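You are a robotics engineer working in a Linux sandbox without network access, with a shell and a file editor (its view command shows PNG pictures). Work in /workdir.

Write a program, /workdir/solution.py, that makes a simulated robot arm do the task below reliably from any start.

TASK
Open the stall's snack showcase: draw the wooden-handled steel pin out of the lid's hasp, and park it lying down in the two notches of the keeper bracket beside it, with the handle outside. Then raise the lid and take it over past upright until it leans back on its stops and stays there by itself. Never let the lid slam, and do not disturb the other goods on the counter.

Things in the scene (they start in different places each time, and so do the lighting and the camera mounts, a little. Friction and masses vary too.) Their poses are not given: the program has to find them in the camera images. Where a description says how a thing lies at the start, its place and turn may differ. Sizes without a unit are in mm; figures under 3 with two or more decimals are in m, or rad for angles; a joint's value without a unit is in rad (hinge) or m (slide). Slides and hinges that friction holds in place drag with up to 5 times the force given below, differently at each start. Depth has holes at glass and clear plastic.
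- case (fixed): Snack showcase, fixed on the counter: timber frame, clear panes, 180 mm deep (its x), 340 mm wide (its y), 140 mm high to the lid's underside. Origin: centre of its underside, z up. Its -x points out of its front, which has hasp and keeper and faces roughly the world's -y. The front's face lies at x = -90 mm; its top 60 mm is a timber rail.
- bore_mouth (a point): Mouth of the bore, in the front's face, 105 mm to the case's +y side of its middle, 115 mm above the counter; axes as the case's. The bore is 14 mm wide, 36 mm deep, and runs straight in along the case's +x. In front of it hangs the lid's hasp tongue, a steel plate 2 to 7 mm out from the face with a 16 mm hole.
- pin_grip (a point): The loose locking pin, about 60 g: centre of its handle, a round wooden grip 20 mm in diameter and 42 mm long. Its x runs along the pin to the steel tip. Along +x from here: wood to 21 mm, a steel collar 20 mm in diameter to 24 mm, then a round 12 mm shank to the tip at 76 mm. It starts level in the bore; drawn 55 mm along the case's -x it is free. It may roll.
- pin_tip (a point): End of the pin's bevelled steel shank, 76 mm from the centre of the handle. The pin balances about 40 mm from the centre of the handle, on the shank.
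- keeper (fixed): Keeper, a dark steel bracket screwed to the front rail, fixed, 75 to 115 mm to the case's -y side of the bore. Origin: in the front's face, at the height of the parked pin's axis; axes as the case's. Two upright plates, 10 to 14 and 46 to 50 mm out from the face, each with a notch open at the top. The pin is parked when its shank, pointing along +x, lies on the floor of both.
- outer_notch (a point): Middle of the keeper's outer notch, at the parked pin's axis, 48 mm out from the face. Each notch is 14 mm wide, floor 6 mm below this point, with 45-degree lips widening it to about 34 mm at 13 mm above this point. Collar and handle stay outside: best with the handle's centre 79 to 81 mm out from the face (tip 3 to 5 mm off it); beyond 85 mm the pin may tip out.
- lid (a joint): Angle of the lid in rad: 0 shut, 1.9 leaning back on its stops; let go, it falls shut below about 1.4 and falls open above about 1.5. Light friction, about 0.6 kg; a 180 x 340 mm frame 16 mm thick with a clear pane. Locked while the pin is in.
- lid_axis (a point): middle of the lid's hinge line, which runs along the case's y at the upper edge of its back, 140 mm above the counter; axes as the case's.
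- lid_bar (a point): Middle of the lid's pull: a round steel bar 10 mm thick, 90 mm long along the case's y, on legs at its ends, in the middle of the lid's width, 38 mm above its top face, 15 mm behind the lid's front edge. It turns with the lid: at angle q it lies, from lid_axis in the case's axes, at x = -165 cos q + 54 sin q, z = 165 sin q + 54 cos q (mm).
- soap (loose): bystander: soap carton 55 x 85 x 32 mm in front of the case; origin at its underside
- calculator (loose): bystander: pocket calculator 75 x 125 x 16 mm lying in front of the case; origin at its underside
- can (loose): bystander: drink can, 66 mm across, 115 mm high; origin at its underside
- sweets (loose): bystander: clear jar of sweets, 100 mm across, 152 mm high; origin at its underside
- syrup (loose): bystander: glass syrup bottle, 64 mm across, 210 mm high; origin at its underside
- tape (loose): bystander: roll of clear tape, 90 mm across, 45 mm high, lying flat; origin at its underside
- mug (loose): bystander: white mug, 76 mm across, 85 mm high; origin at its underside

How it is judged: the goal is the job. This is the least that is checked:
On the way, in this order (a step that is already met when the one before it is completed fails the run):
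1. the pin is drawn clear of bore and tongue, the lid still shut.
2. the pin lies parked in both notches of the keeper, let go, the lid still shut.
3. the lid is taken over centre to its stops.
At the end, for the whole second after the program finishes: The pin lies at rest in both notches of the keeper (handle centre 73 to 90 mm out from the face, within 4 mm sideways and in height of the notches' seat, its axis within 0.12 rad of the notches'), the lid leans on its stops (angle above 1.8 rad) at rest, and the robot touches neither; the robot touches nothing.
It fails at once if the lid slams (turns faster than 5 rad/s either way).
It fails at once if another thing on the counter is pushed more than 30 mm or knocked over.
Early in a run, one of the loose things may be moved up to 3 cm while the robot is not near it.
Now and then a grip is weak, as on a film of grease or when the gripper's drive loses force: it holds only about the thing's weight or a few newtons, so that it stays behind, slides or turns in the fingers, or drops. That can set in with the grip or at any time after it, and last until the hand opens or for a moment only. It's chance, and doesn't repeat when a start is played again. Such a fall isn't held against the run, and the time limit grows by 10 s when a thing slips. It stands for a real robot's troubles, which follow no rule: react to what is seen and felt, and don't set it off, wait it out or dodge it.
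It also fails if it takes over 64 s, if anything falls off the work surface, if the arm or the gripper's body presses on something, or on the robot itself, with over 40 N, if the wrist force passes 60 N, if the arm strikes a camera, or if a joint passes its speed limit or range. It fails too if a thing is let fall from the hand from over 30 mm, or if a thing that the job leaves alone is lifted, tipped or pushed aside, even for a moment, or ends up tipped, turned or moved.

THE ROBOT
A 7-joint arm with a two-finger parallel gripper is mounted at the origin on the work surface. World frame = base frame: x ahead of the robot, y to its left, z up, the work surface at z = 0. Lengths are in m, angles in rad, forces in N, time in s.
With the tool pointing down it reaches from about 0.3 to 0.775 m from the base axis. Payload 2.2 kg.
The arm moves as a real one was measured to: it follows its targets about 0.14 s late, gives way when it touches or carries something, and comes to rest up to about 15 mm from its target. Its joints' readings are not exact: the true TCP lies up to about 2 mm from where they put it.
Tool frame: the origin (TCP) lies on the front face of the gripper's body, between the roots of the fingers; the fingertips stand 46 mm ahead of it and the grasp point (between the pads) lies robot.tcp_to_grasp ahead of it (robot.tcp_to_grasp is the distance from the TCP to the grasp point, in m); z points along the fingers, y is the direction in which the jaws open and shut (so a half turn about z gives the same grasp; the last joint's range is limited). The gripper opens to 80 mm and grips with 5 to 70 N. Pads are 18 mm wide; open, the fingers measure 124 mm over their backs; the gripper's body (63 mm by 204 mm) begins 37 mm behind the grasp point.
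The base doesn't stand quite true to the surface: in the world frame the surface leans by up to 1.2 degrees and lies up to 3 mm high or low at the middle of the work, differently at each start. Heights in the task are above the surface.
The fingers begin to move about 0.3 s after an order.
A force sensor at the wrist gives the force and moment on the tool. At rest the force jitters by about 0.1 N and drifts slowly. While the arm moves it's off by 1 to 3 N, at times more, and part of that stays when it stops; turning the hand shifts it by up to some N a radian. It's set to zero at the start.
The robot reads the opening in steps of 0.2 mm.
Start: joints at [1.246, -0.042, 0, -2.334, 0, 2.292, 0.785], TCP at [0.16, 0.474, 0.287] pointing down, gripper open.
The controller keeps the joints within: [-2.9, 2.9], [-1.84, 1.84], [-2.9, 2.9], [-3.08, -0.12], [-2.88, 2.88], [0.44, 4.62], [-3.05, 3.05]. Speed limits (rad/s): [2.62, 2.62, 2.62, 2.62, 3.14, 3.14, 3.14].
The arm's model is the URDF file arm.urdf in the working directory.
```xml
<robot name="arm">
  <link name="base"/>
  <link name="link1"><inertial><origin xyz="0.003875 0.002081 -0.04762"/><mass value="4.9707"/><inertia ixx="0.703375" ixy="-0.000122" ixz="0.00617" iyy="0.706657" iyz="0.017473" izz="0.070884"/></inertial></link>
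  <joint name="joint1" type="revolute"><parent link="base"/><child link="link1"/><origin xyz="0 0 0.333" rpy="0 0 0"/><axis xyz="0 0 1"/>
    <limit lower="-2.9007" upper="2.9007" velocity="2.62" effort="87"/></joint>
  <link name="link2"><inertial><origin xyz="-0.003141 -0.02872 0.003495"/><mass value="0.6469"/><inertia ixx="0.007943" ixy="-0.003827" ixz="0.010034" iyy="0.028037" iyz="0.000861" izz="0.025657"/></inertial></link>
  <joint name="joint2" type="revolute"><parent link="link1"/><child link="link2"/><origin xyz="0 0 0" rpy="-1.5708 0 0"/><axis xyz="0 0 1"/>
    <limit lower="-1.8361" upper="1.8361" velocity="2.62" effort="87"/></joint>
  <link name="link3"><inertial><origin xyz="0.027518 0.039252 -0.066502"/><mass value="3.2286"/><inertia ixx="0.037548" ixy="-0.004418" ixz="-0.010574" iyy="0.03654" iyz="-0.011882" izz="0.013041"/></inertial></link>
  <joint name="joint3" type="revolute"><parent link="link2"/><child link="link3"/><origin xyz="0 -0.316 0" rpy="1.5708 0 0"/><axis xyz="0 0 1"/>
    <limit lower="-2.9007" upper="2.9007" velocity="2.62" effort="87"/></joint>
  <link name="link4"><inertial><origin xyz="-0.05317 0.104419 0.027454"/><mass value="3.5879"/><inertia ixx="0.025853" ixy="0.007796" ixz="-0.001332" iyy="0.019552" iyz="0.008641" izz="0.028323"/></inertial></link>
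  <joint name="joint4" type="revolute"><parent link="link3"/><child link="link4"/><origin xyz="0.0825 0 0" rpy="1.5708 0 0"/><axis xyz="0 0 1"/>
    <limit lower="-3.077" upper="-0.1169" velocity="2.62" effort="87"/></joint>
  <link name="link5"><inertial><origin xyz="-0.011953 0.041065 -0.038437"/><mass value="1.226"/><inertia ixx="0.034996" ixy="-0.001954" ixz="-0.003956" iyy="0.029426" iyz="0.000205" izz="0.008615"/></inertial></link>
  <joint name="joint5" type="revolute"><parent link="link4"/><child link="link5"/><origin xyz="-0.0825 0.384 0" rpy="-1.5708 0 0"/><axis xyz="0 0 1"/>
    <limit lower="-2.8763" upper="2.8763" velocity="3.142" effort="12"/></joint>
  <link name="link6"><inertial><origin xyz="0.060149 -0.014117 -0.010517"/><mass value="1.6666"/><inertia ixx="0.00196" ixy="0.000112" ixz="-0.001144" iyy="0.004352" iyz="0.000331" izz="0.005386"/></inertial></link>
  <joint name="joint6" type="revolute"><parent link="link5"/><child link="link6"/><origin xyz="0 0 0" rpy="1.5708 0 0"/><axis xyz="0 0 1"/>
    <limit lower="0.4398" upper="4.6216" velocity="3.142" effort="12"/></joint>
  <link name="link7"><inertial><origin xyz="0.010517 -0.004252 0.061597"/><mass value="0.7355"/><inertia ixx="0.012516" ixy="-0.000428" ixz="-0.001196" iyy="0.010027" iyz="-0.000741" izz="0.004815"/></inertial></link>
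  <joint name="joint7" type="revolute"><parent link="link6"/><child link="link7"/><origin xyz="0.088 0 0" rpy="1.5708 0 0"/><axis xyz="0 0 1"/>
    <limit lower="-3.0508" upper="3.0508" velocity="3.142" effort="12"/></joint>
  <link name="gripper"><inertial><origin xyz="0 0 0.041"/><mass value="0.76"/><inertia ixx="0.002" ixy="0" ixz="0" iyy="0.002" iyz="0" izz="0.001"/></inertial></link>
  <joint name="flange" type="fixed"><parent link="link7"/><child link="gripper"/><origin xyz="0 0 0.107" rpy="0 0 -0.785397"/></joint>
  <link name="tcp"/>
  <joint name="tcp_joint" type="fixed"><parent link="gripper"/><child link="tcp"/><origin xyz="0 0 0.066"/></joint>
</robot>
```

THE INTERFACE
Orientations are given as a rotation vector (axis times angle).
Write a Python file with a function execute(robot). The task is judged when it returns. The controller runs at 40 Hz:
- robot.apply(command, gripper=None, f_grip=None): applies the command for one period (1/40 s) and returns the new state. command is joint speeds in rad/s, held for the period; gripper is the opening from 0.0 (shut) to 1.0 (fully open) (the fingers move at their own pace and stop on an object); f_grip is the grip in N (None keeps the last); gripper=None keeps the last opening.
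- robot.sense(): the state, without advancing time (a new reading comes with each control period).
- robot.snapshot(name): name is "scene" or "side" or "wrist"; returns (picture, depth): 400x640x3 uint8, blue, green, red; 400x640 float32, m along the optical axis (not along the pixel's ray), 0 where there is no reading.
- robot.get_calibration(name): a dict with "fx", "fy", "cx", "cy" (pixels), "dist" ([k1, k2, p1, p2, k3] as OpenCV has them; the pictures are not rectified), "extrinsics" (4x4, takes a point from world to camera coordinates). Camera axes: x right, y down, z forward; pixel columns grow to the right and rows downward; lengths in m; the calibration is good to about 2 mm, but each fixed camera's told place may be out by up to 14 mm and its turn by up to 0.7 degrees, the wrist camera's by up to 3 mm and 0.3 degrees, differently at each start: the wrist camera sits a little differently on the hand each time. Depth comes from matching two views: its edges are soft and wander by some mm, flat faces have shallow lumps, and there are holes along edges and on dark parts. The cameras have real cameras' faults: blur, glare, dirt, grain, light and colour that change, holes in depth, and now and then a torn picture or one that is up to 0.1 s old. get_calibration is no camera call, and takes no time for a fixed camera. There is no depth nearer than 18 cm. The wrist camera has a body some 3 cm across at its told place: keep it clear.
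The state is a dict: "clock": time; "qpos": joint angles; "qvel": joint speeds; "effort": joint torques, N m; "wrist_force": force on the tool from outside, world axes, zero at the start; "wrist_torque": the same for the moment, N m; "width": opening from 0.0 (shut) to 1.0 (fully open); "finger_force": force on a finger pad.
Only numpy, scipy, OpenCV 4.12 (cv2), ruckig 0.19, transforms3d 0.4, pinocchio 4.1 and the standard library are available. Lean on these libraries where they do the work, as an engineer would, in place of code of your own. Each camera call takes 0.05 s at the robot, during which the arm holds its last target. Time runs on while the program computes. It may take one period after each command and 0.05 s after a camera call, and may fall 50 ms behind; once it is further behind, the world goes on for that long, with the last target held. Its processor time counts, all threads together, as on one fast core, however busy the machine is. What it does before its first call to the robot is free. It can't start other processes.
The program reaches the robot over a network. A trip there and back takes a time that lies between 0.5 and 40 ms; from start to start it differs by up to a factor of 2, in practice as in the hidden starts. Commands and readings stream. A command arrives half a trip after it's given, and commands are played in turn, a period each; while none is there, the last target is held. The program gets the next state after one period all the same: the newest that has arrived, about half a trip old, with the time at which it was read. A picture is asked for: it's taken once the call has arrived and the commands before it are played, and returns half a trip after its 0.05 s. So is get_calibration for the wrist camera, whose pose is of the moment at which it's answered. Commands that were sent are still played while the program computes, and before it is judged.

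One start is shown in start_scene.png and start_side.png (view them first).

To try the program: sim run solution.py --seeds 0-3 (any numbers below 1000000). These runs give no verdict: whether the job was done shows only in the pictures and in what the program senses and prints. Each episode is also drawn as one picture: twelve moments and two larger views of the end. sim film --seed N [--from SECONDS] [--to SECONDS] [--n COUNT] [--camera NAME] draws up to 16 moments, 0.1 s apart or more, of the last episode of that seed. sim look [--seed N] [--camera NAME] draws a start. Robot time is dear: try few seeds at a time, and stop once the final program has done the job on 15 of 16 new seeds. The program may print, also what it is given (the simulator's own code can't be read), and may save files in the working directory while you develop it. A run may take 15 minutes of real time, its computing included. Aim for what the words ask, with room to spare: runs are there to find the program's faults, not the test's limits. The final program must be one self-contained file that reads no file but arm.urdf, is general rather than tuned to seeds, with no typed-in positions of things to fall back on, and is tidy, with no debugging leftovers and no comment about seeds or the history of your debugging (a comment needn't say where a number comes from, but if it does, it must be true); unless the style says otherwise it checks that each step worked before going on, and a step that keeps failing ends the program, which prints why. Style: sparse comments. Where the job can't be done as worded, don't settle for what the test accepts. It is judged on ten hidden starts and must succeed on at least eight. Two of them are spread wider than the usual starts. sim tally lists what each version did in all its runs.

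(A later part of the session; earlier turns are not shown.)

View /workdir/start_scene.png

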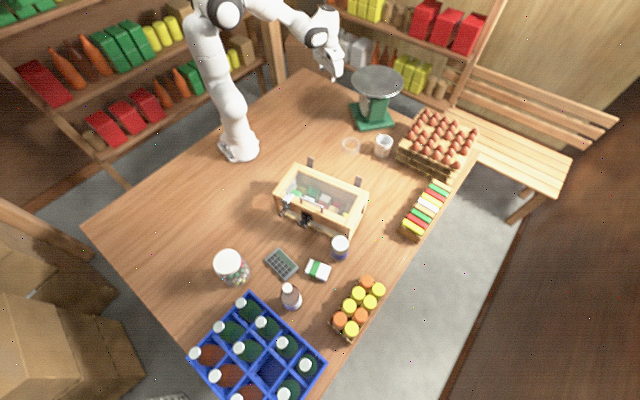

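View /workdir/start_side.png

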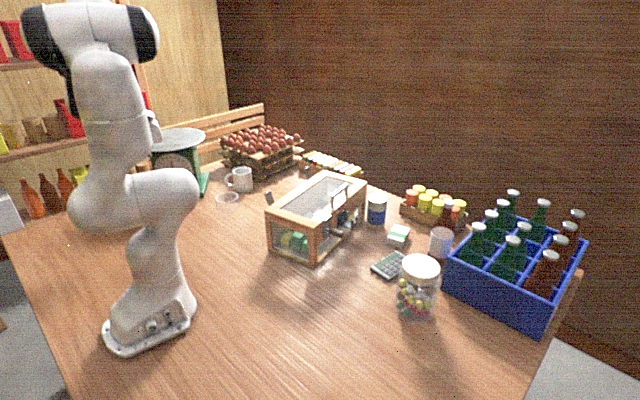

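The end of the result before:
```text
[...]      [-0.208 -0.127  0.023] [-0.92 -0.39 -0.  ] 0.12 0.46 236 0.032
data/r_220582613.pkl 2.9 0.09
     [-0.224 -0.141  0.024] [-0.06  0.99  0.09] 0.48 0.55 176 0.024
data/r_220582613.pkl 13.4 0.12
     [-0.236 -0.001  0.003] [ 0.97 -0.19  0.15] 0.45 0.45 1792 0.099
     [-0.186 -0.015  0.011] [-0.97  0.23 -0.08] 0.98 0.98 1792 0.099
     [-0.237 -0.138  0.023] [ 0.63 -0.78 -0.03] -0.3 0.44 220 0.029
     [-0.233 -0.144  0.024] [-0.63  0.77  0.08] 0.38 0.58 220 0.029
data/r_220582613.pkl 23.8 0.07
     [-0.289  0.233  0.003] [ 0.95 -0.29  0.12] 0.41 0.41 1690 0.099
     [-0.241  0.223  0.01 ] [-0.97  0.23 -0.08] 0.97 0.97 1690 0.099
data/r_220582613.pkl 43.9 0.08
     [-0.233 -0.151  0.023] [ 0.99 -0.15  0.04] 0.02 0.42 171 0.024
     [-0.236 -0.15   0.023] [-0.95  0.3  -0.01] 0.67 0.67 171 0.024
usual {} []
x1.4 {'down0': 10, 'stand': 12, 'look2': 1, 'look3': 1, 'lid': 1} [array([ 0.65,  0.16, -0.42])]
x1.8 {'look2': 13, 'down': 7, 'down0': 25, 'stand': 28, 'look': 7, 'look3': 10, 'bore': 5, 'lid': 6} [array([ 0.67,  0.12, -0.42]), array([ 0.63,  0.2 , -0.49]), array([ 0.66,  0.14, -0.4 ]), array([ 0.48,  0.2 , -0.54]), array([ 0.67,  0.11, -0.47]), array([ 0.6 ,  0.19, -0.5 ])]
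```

```bash
cd /workdir; cat > dev/sweep2.py <<'E'
from util import *
rng=np.random.default_rng(0)
R=lambda r:S.pose(S.turn('x',-r),(0,0,0))
print(R(.3)@S.hand_on_pin(.4))
for i in range(400):
    x,y,a=np.array([.58,.025,0])+rng.uniform(-1,1,3)*(.1,.19,.55); C=S.pose(S.turn('z',np.pi/2+a),(x,y,0))
    for k,(p,t) in dict(look=((-.12,.04,.29),0),bore=((-.123,.105,.113),.4),drawn=((-.196,.105,.113),.4),stand=((-.224,-.01,.125),.4),down0=((-.165,.21,.125),.7),down=((-.24,.21,.015),.4)).items():
        T=S.shift(*p)@S.hand_on_pin(t)
        if ARM.posture(C@T) is None:
            print(k,np.round((x,y,a),2),'r=%.2f'%np.hypot(*(C@T)[:2,3]),[ARM.posture(C@S.shift(*p)@R(r)@S.hand_on_pin(t)) is not None for r in (.2,.35,.5,-.3)],'tilt',[ARM.posture(C@S.shift(*p)@S.hand_on_pin(t+d)) is not None for d in (-.2,.2)],'yaw',ARM.posture(C@S.shift(*p)@S.pose(S.turn('z',.35),(0,0,0))@S.hand_on_pin(t)) is not None)
E
python3 dev/sweep2.py | sort -s -k1,1 | awk '{c[$1]++; if(c[$1]<=12) print}'
```

```text
 [ 0.      0.      0.      1.    ]]
 [-0.1151  0.9553 -0.2722  0.    ]
 [-0.372  -0.2955 -0.8799  0.    ]
[[-0.9211  0.      0.3894  0.    ]
bore [ 0.67  0.2  -0.53] r=0.53 [True, True, True, False] tilt [False, False] yaw True
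bore [ 0.56  0.18 -0.5 ] r=0.43 [True, True, False, False] tilt [False, False] yaw True
bore [ 0.53  0.19 -0.52] r=0.41 [True, False, False, False] tilt [False, False] yaw True
down [ 0.67  0.2  -0.53] r=0.38 [True, False, False, False] tilt [False, False] yaw True
down [ 0.49  0.11 -0.53] r=0.18 [False, False, False, False] tilt [True, False] yaw False
down [ 0.49  0.15 -0.48] r=0.20 [False, False, False, False] tilt [True, False] yaw True
down [ 0.5   0.09 -0.54] r=0.20 [False, False, False, True] tilt [True, False] yaw True
down [ 0.53  0.19 -0.52] r=0.25 [False, False, False, False] tilt [False, False] yaw True
down0 [ 0.67  0.15 -0.55] r=0.42 [True, True, True, False] tilt [False, False] yaw True
down0 [ 0.54 -0.   -0.52] r=0.28 [False, False, False, True] tilt [False, True] yaw True
down0 [ 0.53  0.17 -0.49] r=0.29 [False, False, False, False] tilt [False, False] yaw False
down0 [ 0.67  0.2  -0.53] r=0.43 [True, True, False, False] tilt [False, False] yaw True
down0 [ 0.49  0.11 -0.53] r=0.23 [False, False, False, False] tilt [False, False] yaw False
down0 [ 0.49  0.15 -0.48] r=0.25 [False, False, False, False] tilt [False, False] yaw False
down0 [ 0.56  0.18 -0.5 ] r=0.33 [True, True, False, False] tilt [False, False] yaw True
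down0 [ 0.48 -0.03 -0.46] r=0.23 [False, False, False, True] tilt [False, False] yaw True
down0 [ 0.52  0.09 -0.34] r=0.26 [False, False, False, True] tilt [False, False] yaw True
down0 [ 0.52 -0.02 -0.48] r=0.26 [False, False, False, True] tilt [False, True] yaw True
down0 [ 0.5   0.05 -0.33] r=0.25 [False, False, False, True] tilt [False, False] yaw True
down0 [ 0.61  0.18 -0.48] r=0.37 [True, True, True, False] tilt [False, False] yaw True
drawn [ 0.49  0.11 -0.53] r=0.30 [True, True, True, True] tilt [False, False] yaw True
look [ 0.67  0.15 -0.55] r=0.57 [False, False, False, True] tilt [False, True] yaw True
look [ 0.53  0.17 -0.49] r=0.44 [False, False, False, True] tilt [False, True] yaw True
look [ 0.67  0.2  -0.53] r=0.58 [False, False, False, True] tilt [False, True] yaw True
look [ 0.49  0.15 -0.48] r=0.41 [False, False, False, True] tilt [False, True] yaw True
look [ 0.56  0.18 -0.5 ] r=0.48 [False, False, False, True] tilt [False, True] yaw True
look [ 0.61  0.18 -0.48] r=0.53 [False, False, False, True] tilt [False, True] yaw True
look [ 0.56  0.17 -0.45] r=0.48 [False, False, False, True] tilt [False, True] yaw True
look [ 0.58  0.18 -0.46] r=0.50 [False, False, False, True] tilt [False, True] yaw True
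look [ 0.66  0.17 -0.5 ] r=0.57 [False, False, False, True] tilt [False, True] yaw True
look [ 0.51  0.14 -0.53] r=0.42 [False, False, False, True] tilt [False, True] yaw True
look [ 0.53  0.19 -0.52] r=0.45 [False, False, False, True] tilt [False, True] yaw True
look [ 0.65  0.17 -0.47] r=0.57 [False, False, False, True] tilt [False, True] yaw True
stand [ 0.65 -0.15  0.25] r=0.81 [False, False, True, False] tilt [False, False] yaw False
stand [ 0.6  -0.02  0.55] r=0.76 [True, True, True, False] tilt [True, False] yaw False
stand [ 0.66 -0.08  0.14] r=0.76 [True, True, True, False] tilt [True, False] yaw False
stand [0.67 0.01 0.28] r=0.77 [True, True, True, False] tilt [True, False] yaw False
stand [ 0.67 -0.12  0.25] r=0.81 [False, False, True, False] tilt [False, False] yaw False
stand [0.65 0.21 0.5 ] r=0.77 [True, True, True, False] tilt [True, False] yaw False
stand [0.63 0.03 0.47] r=0.76 [True, True, True, False] tilt [True, False] yaw False
stand [ 0.64 -0.01  0.36] r=0.76 [True, True, True, False] tilt [True, False] yaw False
stand [ 0.67 -0.12  0.4 ] r=0.83 [False, False, False, False] tilt [False, False] yaw False
stand [ 0.58 -0.13  0.53] r=0.78 [False, False, True, False] tilt [False, False] yaw False
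stand [ 0.59 -0.16  0.3 ] r=0.77 [False, True, True, False] tilt [True, False] yaw False
stand [0.65 0.01 0.45] r=0.78 [False, True, True, False] tilt [False, False] yaw False
```

```bash
cd /workdir; cp solution.py dev/v2_solution.py; python3 - <<'E'
s=open('solution.py').read()
def rep(a,b):
    global s
    assert s.count(a)==1,(s.count(a),a)
    s=s.replace(a,b)
def between(a,b,new):
    global s
    i=s.index(a); j=s.index(b,i); s=s[:i]+new+s[j:]

rep("q[3] < -0.65 else None","-2.95 < q[3] < -0.65 else None")
between("def pin_at_front","def pin_on_counter",'''def pin_at_front(points, y, reach, clear_of, level=False):
    """The pin, if its handle sticks out from the front near the given y."""
    points = within(points, x=(FACE_X - 0.14, FACE_X - 0.011), y=(y - reach, y + reach), z=(0.085, 0.17))
    handle = within(points, x=(FACE_X - 0.14, FACE_X - clear_of), z=(0.095, 0.17))
    if len(handle) < 100:
        return None
    guess = np.median(handle, axis=0) - (0, 0, 0.008)
    guess[0] = np.percentile(handle[:, 0], 3) - BUTT_X
    for pitch in (0,) if level else (0, 0.4, -0.25):
        T = fit_pin(points, pin_pose(guess, 0, pitch), level)
        if T is not None and explained(T, handle) > 0.6:
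            return T
    return None


''')
rep('''def fit_pin(''','''def explained(T, points):
    return np.mean(np.abs(pin_distance(transform(np.linalg.inv(T), points))) < 0.002)


def fit_pin(''')
rep('''            explained = np.abs(pin_distance(transform(np.linalg.inv(T), blob))) < 0.002
            score = explained.mean() - 2 * bare[tuple(cells.T)].mean()
''','''            score = explained(T, blob) - 2 * bare[tuple(cells.T)].mean()
''')
rep("best, best_score = None, 0.3","best, best_score = None, 0.78")
rep('''        for direction in (axis, -axis):
''','''        if np.ptp(blob[:, :2] @ axis) < 0.07:
            continue
        for direction in (axis, -axis):
''')
rep('''    ridge = cv2.morphologyEx(cv2.morphologyEx(ridge, cv2.MORPH_CLOSE, np.ones((3, 3))), cv2.MORPH_OPEN, np.ones((3, 3)))
''','''    for operation in (cv2.MORPH_CLOSE, cv2.MORPH_OPEN):
        ridge = cv2.morphologyEx(ridge, operation, np.ones((3, 3)))
''')
rep("return len(frame) > 120","return len(frame) > 200")
between("def hand_on_pin","def hand_on_bar",'''def hand_on_pin(tilt, position=(0, 0, 0), roll=0.0):
    """Hand pose with its jaws along y and its camera toward -x, leaning to -x by tilt and to +y by roll."""
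    return pose(turn("yx", (-tilt, -roll)) @ np.diag([-1.0, 1, -1]), position)


''')
between("def lookout","class Job","")
rep("CARRY_HEIGHT = 0.2\n","CARRY_HEIGHT = 0.2\nROLLS = (0, 0.2, 0.35, -0.25, 0.5)\nLOOKOUTS = ((-0.12, 0.04), (-0.17, 0.17), (-0.26, 0.1), (-0.19, -0.08), (-0.135, 0.03))\n")
rep('''        self.search_from = lookout()

    @property
    def hand''','''        self.search_from = LOOKOUTS[0]

    @property
    def hand''')
between("    def feasible(self","    def look(self",'''    def reachable(self, *poses):
        return all(self.arm.posture(self.case @ T) is not None for T in poses)

    def feasible(self, T, opening):
        if np.linalg.norm((self.case @ T)[:2, 3]) < 0.27 or not self.around.hand_clear(T, opening):
            return False
        q = self.arm.posture(self.case @ T)
        if q is None:
            return False
        joints = transform(np.linalg.inv(self.case), self.arm.wrist_joints(q))
        return self.around.clear(np.vstack([box_points(joint - 0.05, joint + 0.05) for joint in joints]))

    def lookout(self, x, y):
        """A pose from which the wrist camera looks down at the front, or None."""
        poses = (pin_pose((x, y, 0.29), yaw) @ hand_on_pin(0) for yaw in (0, 0.2, 0.4, 0.6))
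        return next((T for T in poses if self.reachable(T)), None)

''')
between("        self.arm.swing(self.case @ lookout(), lift=0.07)","            view = self.look()",'''        for lift, x, y in ((0.07, -0.12, 0.04), (0, -0.135, 0.03), (0, -0.11, 0.05)):
            viewpoint = self.lookout(x, y)
            if viewpoint is None:
                raise Failure("the case is out of the arm's reach")
            self.arm.swing(self.case @ viewpoint, lift)
''')
rep('''            if found is None:
                continue
            self.case = case''','''            if found is None or abs(found[2, 3] - BORE_Z) > 0.006:
                continue
            self.case = case''')
between("    def find_pin","    def parked",'''    def find_pin(self):
        self.arm.opening = FULL_OPENING
        places, self.search_from = dict.fromkeys((self.search_from,) + LOOKOUTS), LOOKOUTS[0]
        for x, y in places:
            viewpoint = self.lookout(x, y)
            if viewpoint is None:
                continue
            self.travel(viewpoint)
            points = self.look().points(self.case)
            sighting = sight_pin(points, self.keeper)
            if sighting is not None:
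                self.around.note_low(points, sighting)
                return sighting
        raise Failure("the pin is nowhere to be seen")

''')
rep('''def handle_end(''','''def sight_pin(points, keeper):
    if (found := pin_at_front(points, keeper, 0.03, 0.056)) is not None:
        return Sighting("keeper", found)
    if (found := pin_at_front(points, BORE_Y, 0.025, 0.012)) is not None:
        return Sighting("bore", found)
    if (found := pin_on_counter(points)) is not None:
        return Sighting("counter", found)
    return None


def handle_end(''')
between("    def end_offset","    def unmoved",'''    def end_offset(self):
        return handle_end(self.wrist.view(), self.case @ self.held)

''')
between("    def draw(self","        def pull",'''    def grip_at_front(self, found):
        for roll in ROLLS:
            T = found @ hand_on_pin(PIN_TILT, roll=roll)
            if self.reachable(T, T @ shift(z=-0.05), shift(x=FACE_X - DRAWN - found[0, 3]) @ T):
                self.grip_pin(found, T)
                return
        raise Failure("the pin is out of the arm's reach")

    def draw(self, found):
        """Pull the pin from the bore, with a look at the grip while the bore still carries it."""
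        arm = self.arm
        self.grip_at_front(found)

''')
rep("pull(FACE_X - TIP_X - 0.03)","pull(FACE_X - DRAWN)")
rep("PIN_TILT = 0.4\n","DRAWN = 0.1\nPIN_TILT = 0.4\n")
rep("self.search_from = lookout(spot[0] + 0.04, spot[1])","self.search_from = (spot[0] + 0.04, spot[1])")
rep("self.search_from = lookout(x + 0.04, y)","self.search_from = (x + 0.04, y)")
rep("spots = [(FACE_X - x, y) for y in (0.22, 0.26) for x in (0.15, 0.12)]","spots = [(FACE_X - x, y) for y in (0.22, 0.26, 0.18) for x in (0.15, 0.12)]")
rep('''            heights = (0.025,) if abs(skew) < 0.5 else (0.002,)
            for spot, up, out in product(spots, heights, (0, -0.025, -0.05)):
''','''            up = 0.025 if abs(skew) < 0.5 else 0.002
            for spot, out in product(spots, (0, -0.025, -0.05)):
''')
between('''        for y, x in product((0.21''','''        def arc(s):
            T = blend(start, end, s)''','''        spots = product((0.05, 0.025), (0.21, 0.24, 0.18, 0.27, 0.15), (FACE_X - 0.15, FACE_X - 0.125), (0.3, 0))
        for margin, y, x, extra_tilt in spots:
            start = hand_on_pin(PIN_TILT + extra_tilt, (x + 0.075, y, 0.125))
            end = hand_on_pin(PIN_TILT, (x, y, 0.015))
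            lane = box_points((x - TIP_X, y - margin, 0), (x + 0.1, y + margin, 0.001))
            if self.around.clear(lane) and self.feasible(end, PIN_OPENING) and self.reachable(start):
                break
        else:
            raise Failure("there is no clear spot to lay the pin down")

''')
rep("self.shuttle([(0, 0, 0), (min(0, FACE_X - 0.135 - here[0]), 0, 0.145 - here[2])])","self.shuttle([(0, 0, 0), (min(0, FACE_X - 0.13 - here[0]), 0, 0.145 - here[2])])")
between("    def seat(self)","    def open_lid",'''    def plan_entry(self):
        """The hand's pose on the parked pin, and the offset from there at which the pin is brought in."""
        own_roll = np.arctan2(self.grasp[2, 1], self.grasp[1, 1])
        for (out, rise), roll in product(((0.134, 0.012), (DRAWN, 0.03)), ROLLS):
            parked = pose(turn("x", -own_roll - roll), (PARKED_X, self.keeper, self.seat_z)) @ self.grasp
            entry = np.array([FACE_X - out - PARKED_X, 0, rise])
            if self.feasible(shift(*entry) @ parked, 0.02) and self.reachable(parked, parked @ shift(z=-0.05)):
                return parked, entry
        raise Failure("there is no clear way to the keeper")

    def carry(self, end):
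        """Move along the front, getting clear of it early."""
        start = self.goal

        def curve(s):
            T = blend(start, end, s)
            T[[0, 2], 3] = blend(start, end, 1 - (1 - s) ** 3)[[0, 2], 3]
            return self.case @ T

        self.arm.follow(curve, 1.2, stop=self.dropped)

    def seat(self, parked, rise):
        """Slide the shank in over the notches, feel for their floor and for the face, and let go."""
        arm = self.arm
        arm.settle(0.002, 0.3)
        arm.tare()
        if not self.unmoved():
            return False
        over = shift(x=-0.004) @ parked
        if not self.move(shift(z=rise) @ over, 1.0, stop=lambda: self.dropped() or self.force[0] < -4):
            short = PARKED_X - self.held[0, 3]
            if self.dropped() or short > 0.009:
                return False
            over = shift(x=-short - 0.004) @ parked
            self.move(shift(z=rise) @ over, 0.5)
        arm.compliant = True
        self.move(shift(z=-0.005) @ over, 1.1, soft=self.axes("y"))
        arm.hold(0.1)
        floor = self.force[2] > 1.5 and abs(self.held[2, 3] - self.seat_z) < 0.004
        self.move(shift(z=0.001) @ self.hand, 0.3)
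        face = not self.move(shift(x=0.018) @ self.goal, 1.5, soft=self.axes("y"), stop=lambda: self.force[0] < -3.5)
        seated = (floor and face and self.held[0, 3] > PARKED_X - 0.004) or self.unmoved(16)
        back = 0.002 if face else max(0, self.held[0, 3] - PARKED_X)
        self.move(shift(x=-back, z=0 if seated else 0.012) @ self.hand, 0.5)
        arm.compliant = False
        arm.settle(0.0007, 0.4)
        if seated:
            self.let_go()
        return seated

    def try_parking(self, sighting):
        place, found = sighting
        if place == "bore":
            self.draw(found)
        elif place == "keeper":
            self.grip_at_front(found)
            self.move(shift(z=0.015 + TIP_X * max(0, -found[2, 0])) @ self.goal)
        else:
            self.lift(found)
        parked, entry = self.plan_entry()
        if place == "counter":
            self.travel(shift(*entry) @ parked, CARRY_HEIGHT)
        else:
            self.carry(shift(*entry) @ parked)
        if self.seat(parked, entry[2]):
            return
        if self.dropped():
            raise Setback("the pin dropped from the fingers")
        self.set_down()
        raise Setback("the pin moved in the fingers")

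    def park_pin(self, sighting):
        for _ in range(6):
            try:
                self.try_parking(sighting)
            except Setback as reason:
                self.report(reason)
            sighting = self.find_pin()
            if self.parked(sighting):
                out, aside = 1000 * (FACE_X - sighting.pose[0, 3]), 1000 * (sighting.pose[1, 3] - self.keeper)
                self.report(f"the pin is parked, its handle {out:.1f} mm out and {aside:.1f} mm aside")
                return
            self.report(f"the pin is not parked yet, it is at the {sighting.place}")
        raise Failure("the pin could not be parked")

    def plan_lid(self):
        """The hand's pose by lid angle, chosen so that the elbow stays well bent at the stops."""
        plans = []
        for slant, lean in ((1.25, 0.3), (1.25, 0.45), (1.4, 0.45), (1.4, 0.58), (1.5, 0.5)):
            grip = partial(hand_on_bar, last_slant=slant, lean=lean)
            q = self.arm.posture(self.case @ grip(LID_OPEN + 0.02) @ shift(z=-0.03))
            if q is not None and self.reachable(grip(0) @ shift(z=-0.05), grip(0), grip(1)):
                plans.append((max(q[3], -1.1), len(plans), grip))
        if not plans:
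            raise Failure("the lid's stops are out of the arm's reach")
        return min(plans)[2]

    def swing_lid(self, grip, start, end, stop=None):
        """Carry the lid between two angles; returns the angle reached."""
        angle = start

        def arc(s):
            nonlocal angle
            angle = start + s * (end - start)
            tangent = self.case[:3, :3] @ turn("y", angle) @ (0.31, 0, 0.95)
            self.arm.load = tangent * LID_PULL * np.cos(angle + 0.12) * min(1, angle / 0.02)
            return self.case @ grip(angle)

        self.arm.follow(arc, 1 + 2.4 * abs(end - start), stop=stop)
        return angle

    def try_opening(self, grip):
        arm = self.arm
        arm.opening = 0.04
        arm.swing(self.case @ grip(0) @ shift(z=-0.05), lift=0.01)
        arm.settle(0.003, 0.3)
        arm.tare()
        if self.move(grip(0), 1.0, stop=arm.bumped):
            arm.settle()
            arm.compliant = True
            arm.fingers(0, BAR_GRIP)
            if 0.007 < arm.width < 0.013 and arm.state["finger_force"] > BAR_GRIP / 2:
                angle = self.swing_lid(grip, 0, LID_OPEN + 0.01,
                                       lambda: arm.width < 0.004 or np.linalg.norm(arm.force) > 25)
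                if angle < LID_OPEN - 0.1 and arm.width >= 0.004:
                    self.swing_lid(grip, angle, 0)
                arm.load = np.zeros(3)
                arm.hold(0.2)
        else:
            arm.relax()
        arm.fingers(0.032)
        arm.compliant = False
        self.move(self.goal @ shift(z=-0.06 if self.reachable(self.goal @ shift(z=-0.07)) else -0.03))
        arm.settle(0.003, 0.3)

''')
between("    def open_lid","def execute",'''    def open_lid(self):
        grip = self.plan_lid()
        for _ in range(3):
            self.try_opening(grip)
            if any(lid_is_open(camera.view(), self.case) for camera in 2 * self.fixed):
                self.report("the lid leans on its stops")
                return
            self.report("the lid is not on its stops")
        raise Failure("the lid could not be opened")

    def run(self):
        self.park_pin(self.survey())
        self.open_lid()


''')
between("def hand_on_bar","class Job",'''def hand_on_bar(angle, last_slant, lean):
    """Hand pose on the lid's bar, slanted toward the lid's front edge and leaning along the bar.

    The slant puts one jaw across the bar's path, so the lid's weight does not hang on friction.
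    """
    gain = last_slant - FIRST_SLANT
    slant = FIRST_SLANT + gain * np.tanh(angle / gain)
    rotation = turn("y", -slant) @ turn("z", -np.pi / 2) @ np.diag([1.0, -1, -1]) @ turn("y", lean)
    return pose(turn("y", angle), HINGE) @ pose(rotation, (-0.165, 0.012, 0.054)) @ shift(z=0.002)


''')
rep("from functools import cache","from functools import cache, partial")
rep('''
Sighting = ''','''FIRST_SLANT = 0.75
BAR_GRIP = 30.0
LID_PULL = 3.0

Sighting = ''')
rep('''    def axes(self, names):''','''    def report(self, message):
        print(f"{self.arm.state['clock']:.1f} s: {message}")

    def axes(self, names):''')
open('solution.py','w').write(s)
E
cat solution.py
```

```text
"""Draw the showcase's locking pin, park it in the keeper, and lay the lid back on its stops."""
from collections import deque, namedtuple
from functools import cache, partial
from itertools import islice, product

import cv2
import numpy as np
import pinocchio as pin
from scipy.optimize import least_squares
from scipy.spatial.transform import Rotation

cv2.setNumThreads(1)

DT = 0.025
Q_MIN = np.array([-2.9, -1.84, -2.9, -3.08, -2.88, 0.44, -3.05]) + 0.08
Q_MAX = np.array([2.9, 1.84, 2.9, -0.12, 2.88, 4.62, 3.05]) - 0.08
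FULL_OPENING = 0.08

# The arm's controller and friction, fitted to its joint torques.
JOINT_STIFFNESS = np.diag([40.0, 30, 50, 25, 35, 25, 10])
JOINT_DAMPING = np.diag([4.0, 6, 5, 5, 3, 2, 1])
HAND_STIFFNESS = np.diag([400.0] * 3 + [15.0] * 3)
HAND_DAMPING = np.diag([37.0] * 3 + [2.0] * 3)
ROTOR_INERTIA = np.diag([0.25, 0.35, 0.2, 0.14, 0.03, 0.055, 0.03])
FRICTION = np.array([0.9, 1.4, 0.8, 0.87, 1.05, 0.5, 0.4])
SAG = np.array([0, -1.4, 0, 0.75, 0, 0.1, 0])

# Case frame.
FACE_X = -0.09
BORE_Y, BORE_Z = 0.105, 0.115
HINGE = np.array([0.09, 0, 0.14])
LID_TOP = 0.156
LID_OPEN = 1.9
PARKED_X = FACE_X - 0.080

# Pin frame.
HANDLE_RADIUS, BUTT_RADIUS, SHANK_RADIUS = 0.010, 0.0092, 0.006
BUTT_X, COLLAR_X, TIP_X = -0.021, 0.024, 0.076

DRAWN = 0.1
PIN_TILT = 0.4
PIN_OPENING = 0.046
PIN_GRIP = 50.0
CARRY_HEIGHT = 0.2
ROLLS = (0, 0.2, 0.35, -0.25, 0.5)
LOOKOUTS = ((-0.12, 0.04), (-0.17, 0.17), (-0.26, 0.1), (-0.19, -0.08), (-0.135, 0.03))
FIRST_SLANT = 0.75
BAR_GRIP = 30.0
LID_PULL = 3.0

Sighting = namedtuple("Sighting", "place pose")


class Failure(Exception):
    """The job cannot go on."""


class Setback(Exception):
    """A step went wrong and may be tried again."""


def pose(rotation, position):
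    T = np.eye(4)
    T[:3, :3], T[:3, 3] = rotation, position
    return T


def turn(axis, angle):
    return Rotation.from_euler(axis, angle).as_matrix()


def shift(x=0.0, y=0.0, z=0.0):
    return pose(np.eye(3), (x, y, z))


def transform(T, points):
    return points @ T[:3, :3].T + T[:3, 3]


def ease(s):
    return s ** 3 * (10 - 15 * s + 6 * s * s)


def blend(A, B, s):
    rotation = A[:3, :3] @ pin.exp3(s * pin.log3(A[:3, :3].T @ B[:3, :3]))
    return pose(rotation, (1 - s) * A[:3, 3] + s * B[:3, 3])


class Arm:
    """Servo for the grasp point, with feedforward against the arm's lag and friction."""

    def __init__(self, robot):
        self.robot = robot
        self.model = pin.buildModelFromUrdf("arm.urdf")
        self.data = self.model.createData()
        self.tcp = self.model.getFrameId("tcp")
        self.flange = self.model.getFrameId("gripper")
        self.tool = shift(z=robot.tcp_to_grasp)
        self.state = robot.sense()
        self.target = np.array(self.state["qpos"])
        self.refs = deque([self.target] * 4, maxlen=4)
        self.forces = deque([np.array(self.state["wrist_force"])], maxlen=5)
        self.zero = np.zeros(3)
        self.bias = SAG.copy()
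        self.push = np.zeros(7)
        self.load = np.zeros(3)
        self.compliant = False
        self.opening, self.grip = FULL_OPENING, 20.0

    def fk(self, q):
        pin.framesForwardKinematics(self.model, self.data, q)
        return self.data.oMf[self.tcp].homogeneous @ self.tool

    def jacobian(self, q, frame):
        return pin.computeFrameJacobian(self.model, self.data, q, frame, pin.LOCAL_WORLD_ALIGNED)

    def ik(self, T, q, steps=40):
        goal = T @ np.linalg.inv(self.tool)
        for _ in range(steps):
            now = self.fk(q) @ np.linalg.inv(self.tool)
            error = np.r_[goal[:3, 3] - now[:3, 3], pin.log3(goal[:3, :3] @ now[:3, :3].T)]
            if np.abs(error).max() < 1e-6:
                break
            J = self.jacobian(q, self.tcp)
            J[:, 2] = 0
            dq = J.T @ np.linalg.solve(J @ J.T + 1e-6 * np.eye(6), error)
            q = np.clip(q + dq * min(1, 0.3 / np.abs(dq).max()), Q_MIN, Q_MAX)
        return q

    def posture(self, T):
        """Elbow-up joints for a hand pose, or None if it is out of reach."""
        bearing = np.arctan2(T[1, 3], T[0, 3])
        roll = np.pi / 4 + bearing - np.arctan2(T[1, 0], T[0, 0])
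        roll = (roll + np.pi) % (2 * np.pi) - np.pi
        q = self.ik(T, np.array([bearing, 0.2, 0, -2.1, 0, 2.2, np.clip(roll, -2.8, 2.8)]))
        return q if np.abs(self.fk(q) - T).max() < 0.001 and -2.95 < q[3] < -0.65 else None

    def wrist_joints(self, q):
        pin.forwardKinematics(self.model, self.data, q)
        return np.array([self.data.oMi[joint].translation for joint in (6, 7)])

    @property
    def hand(self):
        return self.fk(np.array(self.state["qpos"]))

    @property
    def goal(self):
        return self.fk(self.refs[-1])

    @property
    def width(self):
        return self.state["width"] * FULL_OPENING

    @property
    def force(self):
        return np.mean(list(self.forces)[-4:], axis=0) - self.zero

    def tare(self):
        self.hold(0.1)
        self.zero = np.mean(self.forces, axis=0)

    def bumped(self):
        return np.linalg.norm(self.force) > 7

    def relax(self):
        """Stop pressing: aim for where the hand is."""
        self.move(self.hand, 0.3)

    def step(self, q):
        refs = self.refs
        refs.append(q)
        speed = (refs[3] - refs[2]) / DT
        accel = np.clip((refs[3] - 2 * refs[2] + refs[1]) / DT ** 2, -5, 5)
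        error = 0.6 * refs[0] + 0.4 * refs[1] - self.state["qpos"]
        J = self.jacobian(q, self.flange)
        K = JOINT_STIFFNESS + J.T @ HAND_STIFFNESS @ J
        D = JOINT_DAMPING + J.T @ HAND_DAMPING @ J
        M = pin.crba(self.model, self.data, q) + ROTOR_INERTIA
        limit = np.array([6, 6, 6, 5, 2, 2, 1])
        if not self.compliant:
            self.bias = np.clip(self.bias + 3.0 * DT * (K @ error), SAG - limit, SAG + limit)
        self.push += 0.5 * (np.clip(speed / 0.01 + error / 0.0012, -1, 1) - self.push)
        torque = D @ speed + M @ accel + 0.85 * FRICTION * self.push + self.bias
        torque += self.jacobian(q, self.tcp)[:3].T @ self.load
        target = np.clip(q + 0.5 * error + np.linalg.solve(K, torque), Q_MIN - 0.05, Q_MAX + 0.05)
        command = np.clip((target - self.target) / DT, -2.2, 2.2)
        self.target = self.target + command * DT
        self.state = self.robot.apply(command, self.opening / FULL_OPENING, self.grip)
        self.forces.append(np.array(self.state["wrist_force"]))

    def hold(self, seconds):
        for _ in range(round(seconds / DT)):
            self.step(self.refs[-1])

    def settle(self, tolerance=0.001, timeout=0.8):
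        self.hold(0.1)
        for _ in range(round(timeout / DT)):
            off = np.linalg.norm(self.hand[:3, 3] - self.goal[:3, 3])
            if off < tolerance and np.abs(self.state["qvel"]).max() < 0.02:
                break
            self.hold(DT)

    def swing(self, T, lift=0.0):
        """Move in joint space, over an arch of the given height."""
        start = self.refs[-1]
        end = self.posture(T)
        if end is None:
            raise Failure("a pose is out of the arm's reach")
        middle = (start + end) / 2
        arch = self.ik(shift(z=lift) @ self.fk(middle), middle) - middle
        n = round((0.7 + np.abs(end - start).max() / 1.0) / DT)
        for s in ease(np.arange(1, n + 1) / n):
            self.step(start + s * (end - start) + 4 * s * (1 - s) * arch)

    def follow(self, path, seconds, soft=None, stop=None):
        """Track path(0..1), yielding to force along the unit vectors in soft; False if stopped."""
        n = round(seconds / DT)
        offset, drift = np.zeros(3), np.zeros(3)
        for s in ease(np.arange(1, n + 1) / n):
            if soft is not None:
                force = soft @ self.force
                excess = np.clip(force - np.clip(force, -1.5, 1.5), -8, 8)
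                drift += 0.3 * (0.0025 * excess @ soft - drift)
                offset += drift * DT
            q = self.ik(shift(*offset) @ path(s), self.refs[-1], 3)
            if np.abs(q - self.refs[-1]).max() > 2.2 * DT:
                raise Failure("a path leads out of the arm's reach")
            self.step(q)
            if stop is not None and stop():
                return False
        return True

    def move(self, T, seconds=None, **options):
        start = self.goal
        if seconds is None:
            distance = np.linalg.norm(T[:3, 3] - start[:3, 3])
            angle = np.linalg.norm(pin.log3(start[:3, :3].T @ T[:3, :3]))
            seconds = 0.4 + max(1.7 * np.sqrt(distance), 1.1 * angle)
        return self.follow(lambda s: blend(start, T, s), seconds, **options)

    def fingers(self, opening, grip=None, soft=None):
        """Order an opening and wait until the fingers have come to rest."""
        self.opening, self.grip = opening, grip or self.grip
        widths = deque(maxlen=5)

        def resting():
            widths.append(self.width)
            return len(widths) == 5 and np.ptp(widths) < 0.0003

        self.hold(0.4)
        self.move(self.goal, 1.5, soft=soft, stop=resting)


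class Camera:
    def __init__(self, robot, name):
        self.robot, self.name = robot, name
        c = robot.get_calibration(name)
        self.matrix = np.array([[c["fx"], 0, c["cx"]], [0, c["fy"], c["cy"]], [0, 0, 1]])
        self.dist = np.array(c["dist"])
        pixels = np.mgrid[:400, :640][::-1].reshape(2, -1).T.astype(np.float32)
        rays = cv2.undistortPoints(pixels[:, None], self.matrix, self.dist)[:, 0]
        self.rays = np.c_[rays, np.ones(len(rays), np.float32)]

    def view(self, frames=1):
        shots = [self.robot.snapshot(self.name) for _ in range(frames)]
        place = np.linalg.inv(self.robot.get_calibration(self.name)["extrinsics"])
        return View(self, place, shots)


class View:
    def __init__(self, camera, place, shots):
        self.camera, self.place = camera, place
        self.picture = shots[-1][0]
        depths = np.sort([depth.ravel() for _, depth in shots], axis=0)
        self.depth = depths[len(shots) // 2]

    def points(self, frame=np.eye(4)):
        seen = self.depth > 0
        return transform(np.linalg.inv(frame) @ self.place, self.camera.rays[seen] * self.depth[seen, None])

    def on_plane(self, frame, z):
        """Where each pixel's ray meets the frame's plane at height z, and the height read there."""
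        T = np.linalg.inv(frame) @ self.place
        rays = self.camera.rays @ T[:3, :3].T
        height = np.where(self.depth > 0, T[2, 3] + rays[:, 2] * self.depth, np.nan)
        return T[:2, 3] + rays[:, :2] * ((z - T[2, 3]) / rays[:, 2:]), height


def within(points, x=(-9, 9), y=(-9, 9), z=(-9, 9)):
    low, high = np.array([x, y, z]).T
    return points[((points > low) & (points < high)).all(axis=1)]


def counter_frame(points):
    """A frame whose xy plane is the counter."""
    points = within(points[::7], z=(-0.045, 0.045))
    if len(points) < 500:
        raise Failure("the counter is not in view")
    A = np.c_[points[:, :2], np.ones(len(points))]
    keep = np.abs(points[:, 2] - np.median(points[:, 2])) < 0.015
    for tolerance in (0.008, 0.005, 0.003, 0.003):
        plane = np.linalg.lstsq(A[keep], points[keep, 2], rcond=None)[0]
        keep = np.abs(points[:, 2] - A @ plane) < tolerance
    return pose(pin.exp3(np.array([plane[1], -plane[0], 0])), (0, 0, plane[2]))


def locate_case(views):
    """Match the lid's frame to what the fixed cameras see at its height."""
    cell, corner = 0.005, np.array([0.0, -0.5])
    grid = np.zeros((200, 200), np.float32)
    for view in views:
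        points = within(view.points(), x=(0.15, 0.9), y=(-0.45, 0.45))
        points = transform(np.linalg.inv(counter_frame(points)), points)
        top = within(points, z=(LID_TOP - 0.014, LID_TOP + 0.01))
        column, row = ((top[:, :2] - corner) / cell).round().astype(int).T
        seen = np.zeros_like(grid)
        seen[row, column] = 1
        grid += cv2.dilate(seen, np.ones((3, 3))) / len(views)
    y, x = np.mgrid[-45:46, -45:46] * cell
    fits = []
    for yaw in np.pi / 2 + np.arange(-1.0, 1.01, 0.04):
        along, across = x * np.cos(yaw) + y * np.sin(yaw), y * np.cos(yaw) - x * np.sin(yaw)
        outside = np.maximum(np.abs(along) - 0.09, np.abs(across) - 0.17)
        frame = (outside > -0.03) & (outside < 0)
        kernel = frame - 0.5 * ((outside > 0.005) & (outside < 0.025)) - 0.3 * (outside < -0.045)
        score = cv2.filter2D(grid, -1, kernel / frame.sum(), borderType=cv2.BORDER_CONSTANT)
        _, best, _, place = cv2.minMaxLoc(score)
        fits.append((best, yaw, place))
    best, yaw, place = max(fits)
    if best < 0.45:
        return None
    return pose(turn("z", yaw), np.r_[corner + cell * np.array(place), 0])


def align_case(view, case):
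    """Set the case frame on the counter and square to the front's face."""
    counter = counter_frame(view.points())
    local = np.linalg.inv(counter) @ case
    case = counter @ pose(turn("z", np.arctan2(local[1, 0], local[0, 0])), np.r_[local[:2, 3], 0])
    face = within(view.points(case), x=(FACE_X - 0.04, FACE_X + 0.04), y=(-0.15, 0.15), z=(0.095, 0.146))
    if len(face) < 300:
        return None
    x, y = face[:, 0], face[:, 1]
    lines = []
    for slope in np.arange(-0.15, 0.151, 0.01):
        counts, edges = np.histogram(x - slope * y, bins=60, range=(FACE_X - 0.06, FACE_X + 0.06))
        counts = counts[1:] + counts[:-1]
        lines.append((counts.max(), slope, edges[counts.argmax() + 1]))
    line = max(lines)[1:]
    for tolerance in (0.003, 0.002, 0.002):
        keep = np.abs(x - np.polyval(line, y)) < tolerance
        line = np.polyfit(y[keep], x[keep], 1)
    if np.ptp(y[keep]) < 0.2:
        return None
    return case @ shift(x=line[1]) @ pose(turn("z", -np.arctan(line[0])), (0, 0, 0)) @ shift(x=-FACE_X)


def keeper_y(view, case):
    """Middle of the keeper's outline against the counter; holes in depth count as keeper."""
    spots, height = view.on_plane(case, BORE_Z - 0.025)
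    strip = (np.abs(spots[:, 0] - FACE_X + 0.029) < 0.008) & (np.abs(spots[:, 1] - 0.01) < 0.055)
    y, solid = spots[strip, 1], ~(height[strip] < 0.06)
    centres = np.arange(-0.016, 0.036, 0.001)
    middle = centres[np.argmax([solid[np.abs(y - c) < 0.016].mean() for c in centres])]
    near = np.abs(y - middle) < 0.023
    if not 0.45 < solid[near].mean() < 0.9:
        return None
    return y[near & solid].mean()


def pin_pose(centre, yaw=0.0, pitch=0.0):
    return pose(pin.exp3(np.array([0, 0, yaw])) @ pin.exp3(np.array([0, pitch, 0])), centre)


def pin_distance(local):
    """Signed distance from the pin's surface, for points in its frame."""
    radius = np.hypot(local[:, 1], local[:, 2])
    parts = ((BUTT_X, COLLAR_X, HANDLE_RADIUS), (BUTT_X, TIP_X, SHANK_RADIUS))
    return np.min([np.max([start - local[:, 0], local[:, 0] - end, radius - r], axis=0)
                   for start, end, r in parts], axis=0)


def explained(T, points):
    return np.mean(np.abs(pin_distance(transform(np.linalg.inv(T), points))) < 0.002)
< truncated lines 385-718 >
...rt[2, 3] < height:
            self.move(shift(z=height - start[2, 3]) @ start)
        self.arm.swing(self.case @ shift(z=max(0, height - T[2, 3])) @ T)
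        if T[2, 3] < height:
            self.move(T)

    def close_on(self, T, opening, widths):
        arm = self.arm
        arm.opening = opening
        self.travel(T @ shift(z=-0.05))
        arm.settle(0.003, 0.3)
        arm.tare()
        if not self.move(T, 1.0, stop=arm.bumped):
            arm.relax()
            self.let_go(opening)
            raise Setback("the hand met something on its way to the pin")
        arm.settle()
        arm.tare()
        arm.fingers(0, PIN_GRIP, soft=self.axes("xyz"))
        if not widths[0] < arm.width < widths[1] or arm.state["finger_force"] < PIN_GRIP / 2:
            self.let_go(opening)
            raise Setback("the fingers got no firm hold of the handle")

    def let_go(self, opening=PIN_OPENING):
        self.arm.fingers(opening)
        self.move(self.goal @ shift(z=-0.05))

    def end_offset(self):
        return handle_end(self.wrist.view(), self.case @ self.held)

    def unmoved(self, tolerance=9):
        """Whether the pin still sits in the fingers as it was gripped."""
        if self.dropped():
            return False
        for _ in range(3):
            offset, match = self.end_offset()
            if match > 0.3 and np.linalg.norm(offset - self.end_in_picture) < tolerance:
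                return True
        return False

    def dropped(self):
        return self.arm.width < 0.008

    def grip_pin(self, found, T, opening=PIN_OPENING):
        self.close_on(T, opening, (0.016, 0.023))
        self.grasp = np.linalg.inv(found) @ T
        self.end_in_picture = np.median([self.end_offset()[0] for _ in range(3)], axis=0)

    def grip_at_front(self, found):
        for roll in ROLLS:
            T = found @ hand_on_pin(PIN_TILT, roll=roll)
            if self.reachable(T, T @ shift(z=-0.05), shift(x=FACE_X - DRAWN - found[0, 3]) @ T):
                self.grip_pin(found, T)
                return
        raise Failure("the pin is out of the arm's reach")

    def draw(self, found):
        """Pull the pin from the bore, with a look at the grip while the bore still carries it."""
        arm = self.arm
        self.grip_at_front(found)

        def pull(x):
            distance = max(0, self.held[0, 3] - x)
            free = self.move(shift(x=-distance) @ self.goal, 0.3 + 3.5 * np.sqrt(distance), soft=self.axes("yz"),
                             stop=lambda: self.dropped() or np.linalg.norm(arm.force) > 25)
            if not free:
                arm.relax()
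                self.let_go()
                raise Setback("the pin did not come with the hand")

        if found[0, 3] > FACE_X - 0.043:
            pull(FACE_X - 0.05)
            if not self.unmoved() or arm.state["finger_force"] < PIN_GRIP / 2:
                self.let_go()
                raise Setback("the pin slipped while it was drawn")
        pull(FACE_X - DRAWN)

    def counter_grasps(self, found, alongs, tilts, skews, sides):
        """Feasible hand poses on a lying pin, the plainest first."""
        yaw = np.arctan2(found[1, 0], found[0, 0])
        choices = product(alongs, tilts, skews, sides, (PIN_OPENING, 0.034), (0, 0.003))
        ranked = sorted(choices, key=lambda c: 10 * c[0] + abs(c[1] - 0.3) + 2 * abs(c[2]) - 40 * c[4] + 200 * c[5])
        for along, tilt, skew, side, opening, shy in ranked:
            on_shank = along > COLLAR_X
            rise = 0.009 * (np.cos(tilt) + abs(np.sin(tilt))) - (0.005 if on_shank else 0.007) + shy
            opening += 0.04 * max(0, abs(skew) - 0.2) - 0.008 * on_shank
            point = transform(found, np.array([along, 0, 0])) + (0, 0, rise)
            T = pin_pose(point, yaw + skew + side) @ hand_on_pin(tilt)
            if all(self.feasible(T @ shift(z=-back), opening) for back in (0, 0.025, 0.05)):
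                yield T, opening, skew

    def way_clear(self, stages, T, found):
        """Whether the hand at T and its pin can pass through offsets: up first, then out, then on."""
        shape = transform(found, PIN_POINTS)
        for leg, (start, end) in enumerate(zip(stages, stages[1:])):
            count = int(np.linalg.norm(np.subtract(end, start)) / 0.025) + 2
            for offset in np.linspace(start, end, count)[1:]:
                if leg > 0 and not self.around.clear(shape + offset, 0.003 if leg > 1 else -0.004):
                    return False
                if not self.around.hand_clear(shift(*offset) @ T, 0.02):
                    return False
        return True

    def lift(self, found):
        """Pick the pin off the counter in a grip that is fit for parking."""
        for T, opening, skew in self.counter_grasps(found, (0, 0.01), (0.1, 0.3, 0.5), (0, -0.25, 0.25), (0,)):
            for out in (0, -0.03, -0.06):
                stages = [(0, 0, 0), (0, 0, 0.03), (out, 0, 0.03), (out, 0, CARRY_HEIGHT)]
                if self.way_clear(stages, T, found):
                    self.grip_pin(pose(turn("z", skew) @ found[:3, :3], found[:3, 3]), T, opening)
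                    self.shuttle(stages[:3])
                    return
        self.bring_out(found)
        raise Setback("the pin had to be brought into the open first")

    def shuttle(self, stages):
        start = self.goal
        for before, offset in zip(stages, stages[1:]):
            if not np.allclose(before, offset, atol=0.001) and not self.dropped():
                self.move(shift(*offset) @ start, stop=self.dropped)

    def bring_out(self, found):
        """Take a pin that lies too close to something to where it can be picked up properly."""
        spots = [(FACE_X - x, y) for y in (0.22, 0.26, 0.18) for x in (0.15, 0.12)]
        grasps = self.counter_grasps(found, (0, 0.04, 0.06), np.arange(-0.7, 0.8, 0.2),
                                     (0, -0.4, 0.4, -0.75, 0.75, -1.0, 1.0), (0, np.pi))
        for T, opening, skew in islice(grasps, 60):
            # A skewed grip is not to be trusted with the pin's weight.
            up = 0.025 if abs(skew) < 0.5 else 0.002
            for spot, out in product(spots, (0, -0.025, -0.05)):
                x, y = spot - found[:2, 3]
                stages = [(0, 0, 0), (0, 0, up), (out, 0, up), (out, y, up), (x, y, up), (x, y, 0.012 - found[2, 3])]
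                if self.way_clear(stages[:-1], T, found) and self.feasible(shift(x, y) @ T, opening):
                    self.close_on(T, opening, (0.009, 0.06))
                    self.shuttle(stages)
                    self.let_go(opening)
                    self.search_from = (spot[0] + 0.04, spot[1])
                    return
        raise Failure("the pin lies where the hand cannot get at it")

    def set_down(self):
        """Lay a pin that has turned in the fingers on the counter, letting it pivot on its tip."""
        arm = self.arm
        spots = product((0.05, 0.025), (0.21, 0.24, 0.18, 0.27, 0.15), (FACE_X - 0.15, FACE_X - 0.125), (0.3, 0))
        for margin, y, x, extra_tilt in spots:
            start = hand_on_pin(PIN_TILT + extra_tilt, (x + 0.075, y, 0.125))
            end = hand_on_pin(PIN_TILT, (x, y, 0.015))
            lane = box_points((x - TIP_X, y - margin, 0), (x + 0.1, y + margin, 0.001))
            if self.around.clear(lane) and self.feasible(end, PIN_OPENING) and self.reachable(start):
                break
        else:
            raise Failure("there is no clear spot to lay the pin down")

        def arc(s):
            T = blend(start, end, s)
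            T[0, 3] = start[0, 3] - 0.075 * np.sin(s * np.pi / 2)
            return self.case @ T

        def ease_grip():
            if self.force[2] > 3:
                arm.grip = 6
            return self.dropped()

        here = self.goal[:3, 3]
        self.shuttle([(0, 0, 0), (min(0, FACE_X - 0.13 - here[0]), 0, 0.145 - here[2])])
        if not self.dropped() and self.move(start, stop=self.dropped):
            arm.settle(0.003, 0.3)
            arm.tare()
            arm.follow(arc, 2.8, soft=self.axes("z") * 0.6, stop=ease_grip)
            if self.hand[2, 3] > 0.02 and not self.dropped():
                self.move(shift(x=-0.02) @ end, 1.5, soft=self.axes("z") * 0.4, stop=ease_grip)
            self.search_from = (x + 0.04, y)
        self.let_go()

    def plan_entry(self):
        """The hand's pose on the parked pin, and the offset from there at which the pin is brought in."""
        own_roll = np.arctan2(self.grasp[2, 1], self.grasp[1, 1])
        for (out, rise), roll in product(((0.134, 0.012), (DRAWN, 0.03)), ROLLS):
            parked = pose(turn("x", -own_roll - roll), (PARKED_X, self.keeper, self.seat_z)) @ self.grasp
            entry = np.array([FACE_X - out - PARKED_X, 0, rise])
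            if self.feasible(shift(*entry) @ parked, 0.02) and self.reachable(parked, parked @ shift(z=-0.05)):
                return parked, entry
        raise Failure("there is no clear way to the keeper")

    def carry(self, end):
        """Move along the front, getting clear of it early."""
        start = self.goal

        def curve(s):
            T = blend(start, end, s)
            T[[0, 2], 3] = blend(start, end, 1 - (1 - s) ** 3)[[0, 2], 3]
            return self.case @ T

        self.arm.follow(curve, 1.2, stop=self.dropped)

    def seat(self, parked, rise):
        """Slide the shank in over the notches, feel for their floor and for the face, and let go."""
        arm = self.arm
        arm.settle(0.002, 0.3)
        arm.tare()
        if not self.unmoved():
            return False
        over = shift(x=-0.004) @ parked
        if not self.move(shift(z=rise) @ over, 1.0, stop=lambda: self.dropped() or self.force[0] < -4):
            short = PARKED_X - self.held[0, 3]
            if self.dropped() or short > 0.009:
                return False
            over = shift(x=-short - 0.004) @ parked
            self.move(shift(z=rise) @ over, 0.5)
        arm.compliant = True
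        self.move(shift(z=-0.005) @ over, 1.1, soft=self.axes("y"))
        arm.hold(0.1)
        floor = self.force[2] > 1.5 and abs(self.held[2, 3] - self.seat_z) < 0.004
        self.move(shift(z=0.001) @ self.hand, 0.3)
        face = not self.move(shift(x=0.018) @ self.goal, 1.5, soft=self.axes("y"), stop=lambda: self.force[0] < -3.5)
        seated = (floor and face and self.held[0, 3] > PARKED_X - 0.004) or self.unmoved(16)
        back = 0.002 if face else max(0, self.held[0, 3] - PARKED_X)
        self.move(shift(x=-back, z=0 if seated else 0.012) @ self.hand, 0.5)
        arm.compliant = False
        arm.settle(0.0007, 0.4)
        if seated:
            self.let_go()
        return seated

    def try_parking(self, sighting):
        place, found = sighting
        if place == "bore":
            self.draw(found)
        elif place == "keeper":
            self.grip_at_front(found)
            self.move(shift(z=0.015 + TIP_X * max(0, -found[2, 0])) @ self.goal)
        else:
            self.lift(found)
        parked, entry = self.plan_entry()
        if place == "counter":
            self.travel(shift(*entry) @ parked, CARRY_HEIGHT)
        else:
            self.carry(shift(*entry) @ parked)
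        if self.seat(parked, entry[2]):
            return
        if self.dropped():
            raise Setback("the pin dropped from the fingers")
        self.set_down()
        raise Setback("the pin moved in the fingers")

    def park_pin(self, sighting):
        for _ in range(6):
            try:
                self.try_parking(sighting)
            except Setback as reason:
                self.report(reason)
            sighting = self.find_pin()
            if self.parked(sighting):
                out, aside = 1000 * (FACE_X - sighting.pose[0, 3]), 1000 * (sighting.pose[1, 3] - self.keeper)
                self.report(f"the pin is parked, its handle {out:.1f} mm out and {aside:.1f} mm aside")
                return
            self.report(f"the pin is not parked yet, it is at the {sighting.place}")
        raise Failure("the pin could not be parked")

    def plan_lid(self):
        """The hand's pose by lid angle, chosen so that the elbow stays well bent at the stops."""
        plans = []
        for slant, lean in ((1.25, 0.3), (1.25, 0.45), (1.4, 0.45), (1.4, 0.58), (1.5, 0.5)):
            grip = partial(hand_on_bar, last_slant=slant, lean=lean)
            q = self.arm.posture(self.case @ grip(LID_OPEN + 0.02) @ shift(z=-0.03))
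            if q is not None and self.reachable(grip(0) @ shift(z=-0.05), grip(0), grip(1)):
                plans.append((max(q[3], -1.1), len(plans), grip))
        if not plans:
            raise Failure("the lid's stops are out of the arm's reach")
        return min(plans)[2]

    def swing_lid(self, grip, start, end, stop=None):
        """Carry the lid between two angles; returns the angle reached."""
        angle = start

        def arc(s):
            nonlocal angle
            angle = start + s * (end - start)
            tangent = self.case[:3, :3] @ turn("y", angle) @ (0.31, 0, 0.95)
            self.arm.load = tangent * LID_PULL * np.cos(angle + 0.12) * min(1, angle / 0.02)
            return self.case @ grip(angle)

        self.arm.follow(arc, 1 + 2.4 * abs(end - start), stop=stop)
        return angle

    def try_opening(self, grip):
        arm = self.arm
        arm.opening = 0.04
        arm.swing(self.case @ grip(0) @ shift(z=-0.05), lift=0.01)
        arm.settle(0.003, 0.3)
        arm.tare()
        if self.move(grip(0), 1.0, stop=arm.bumped):
            arm.settle()
            arm.compliant = True
            arm.fingers(0, BAR_GRIP)
            if 0.007 < arm.width < 0.013 and arm.state["finger_force"] > BAR_GRIP / 2:
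                angle = self.swing_lid(grip, 0, LID_OPEN + 0.01,
                                       lambda: arm.width < 0.004 or np.linalg.norm(arm.force) > 25)
                if angle < LID_OPEN - 0.1 and arm.width >= 0.004:
                    self.swing_lid(grip, angle, 0)
                arm.load = np.zeros(3)
                arm.hold(0.2)
        else:
            arm.relax()
        arm.fingers(0.032)
        arm.compliant = False
        self.move(self.goal @ shift(z=-0.06 if self.reachable(self.goal @ shift(z=-0.07)) else -0.03))
        arm.settle(0.003, 0.3)

    def open_lid(self):
        grip = self.plan_lid()
        for _ in range(3):
            self.try_opening(grip)
            if any(lid_is_open(camera.view(), self.case) for camera in 2 * self.fixed):
                self.report("the lid leans on its stops")
                return
            self.report("the lid is not on its stops")
        raise Failure("the lid could not be opened")

    def run(self):
        self.park_pin(self.survey())
        self.open_lid()


def execute(robot):
    try:
        Job(robot).run()
    except Failure as reason:
        print(f"Stopped: {reason}")
```

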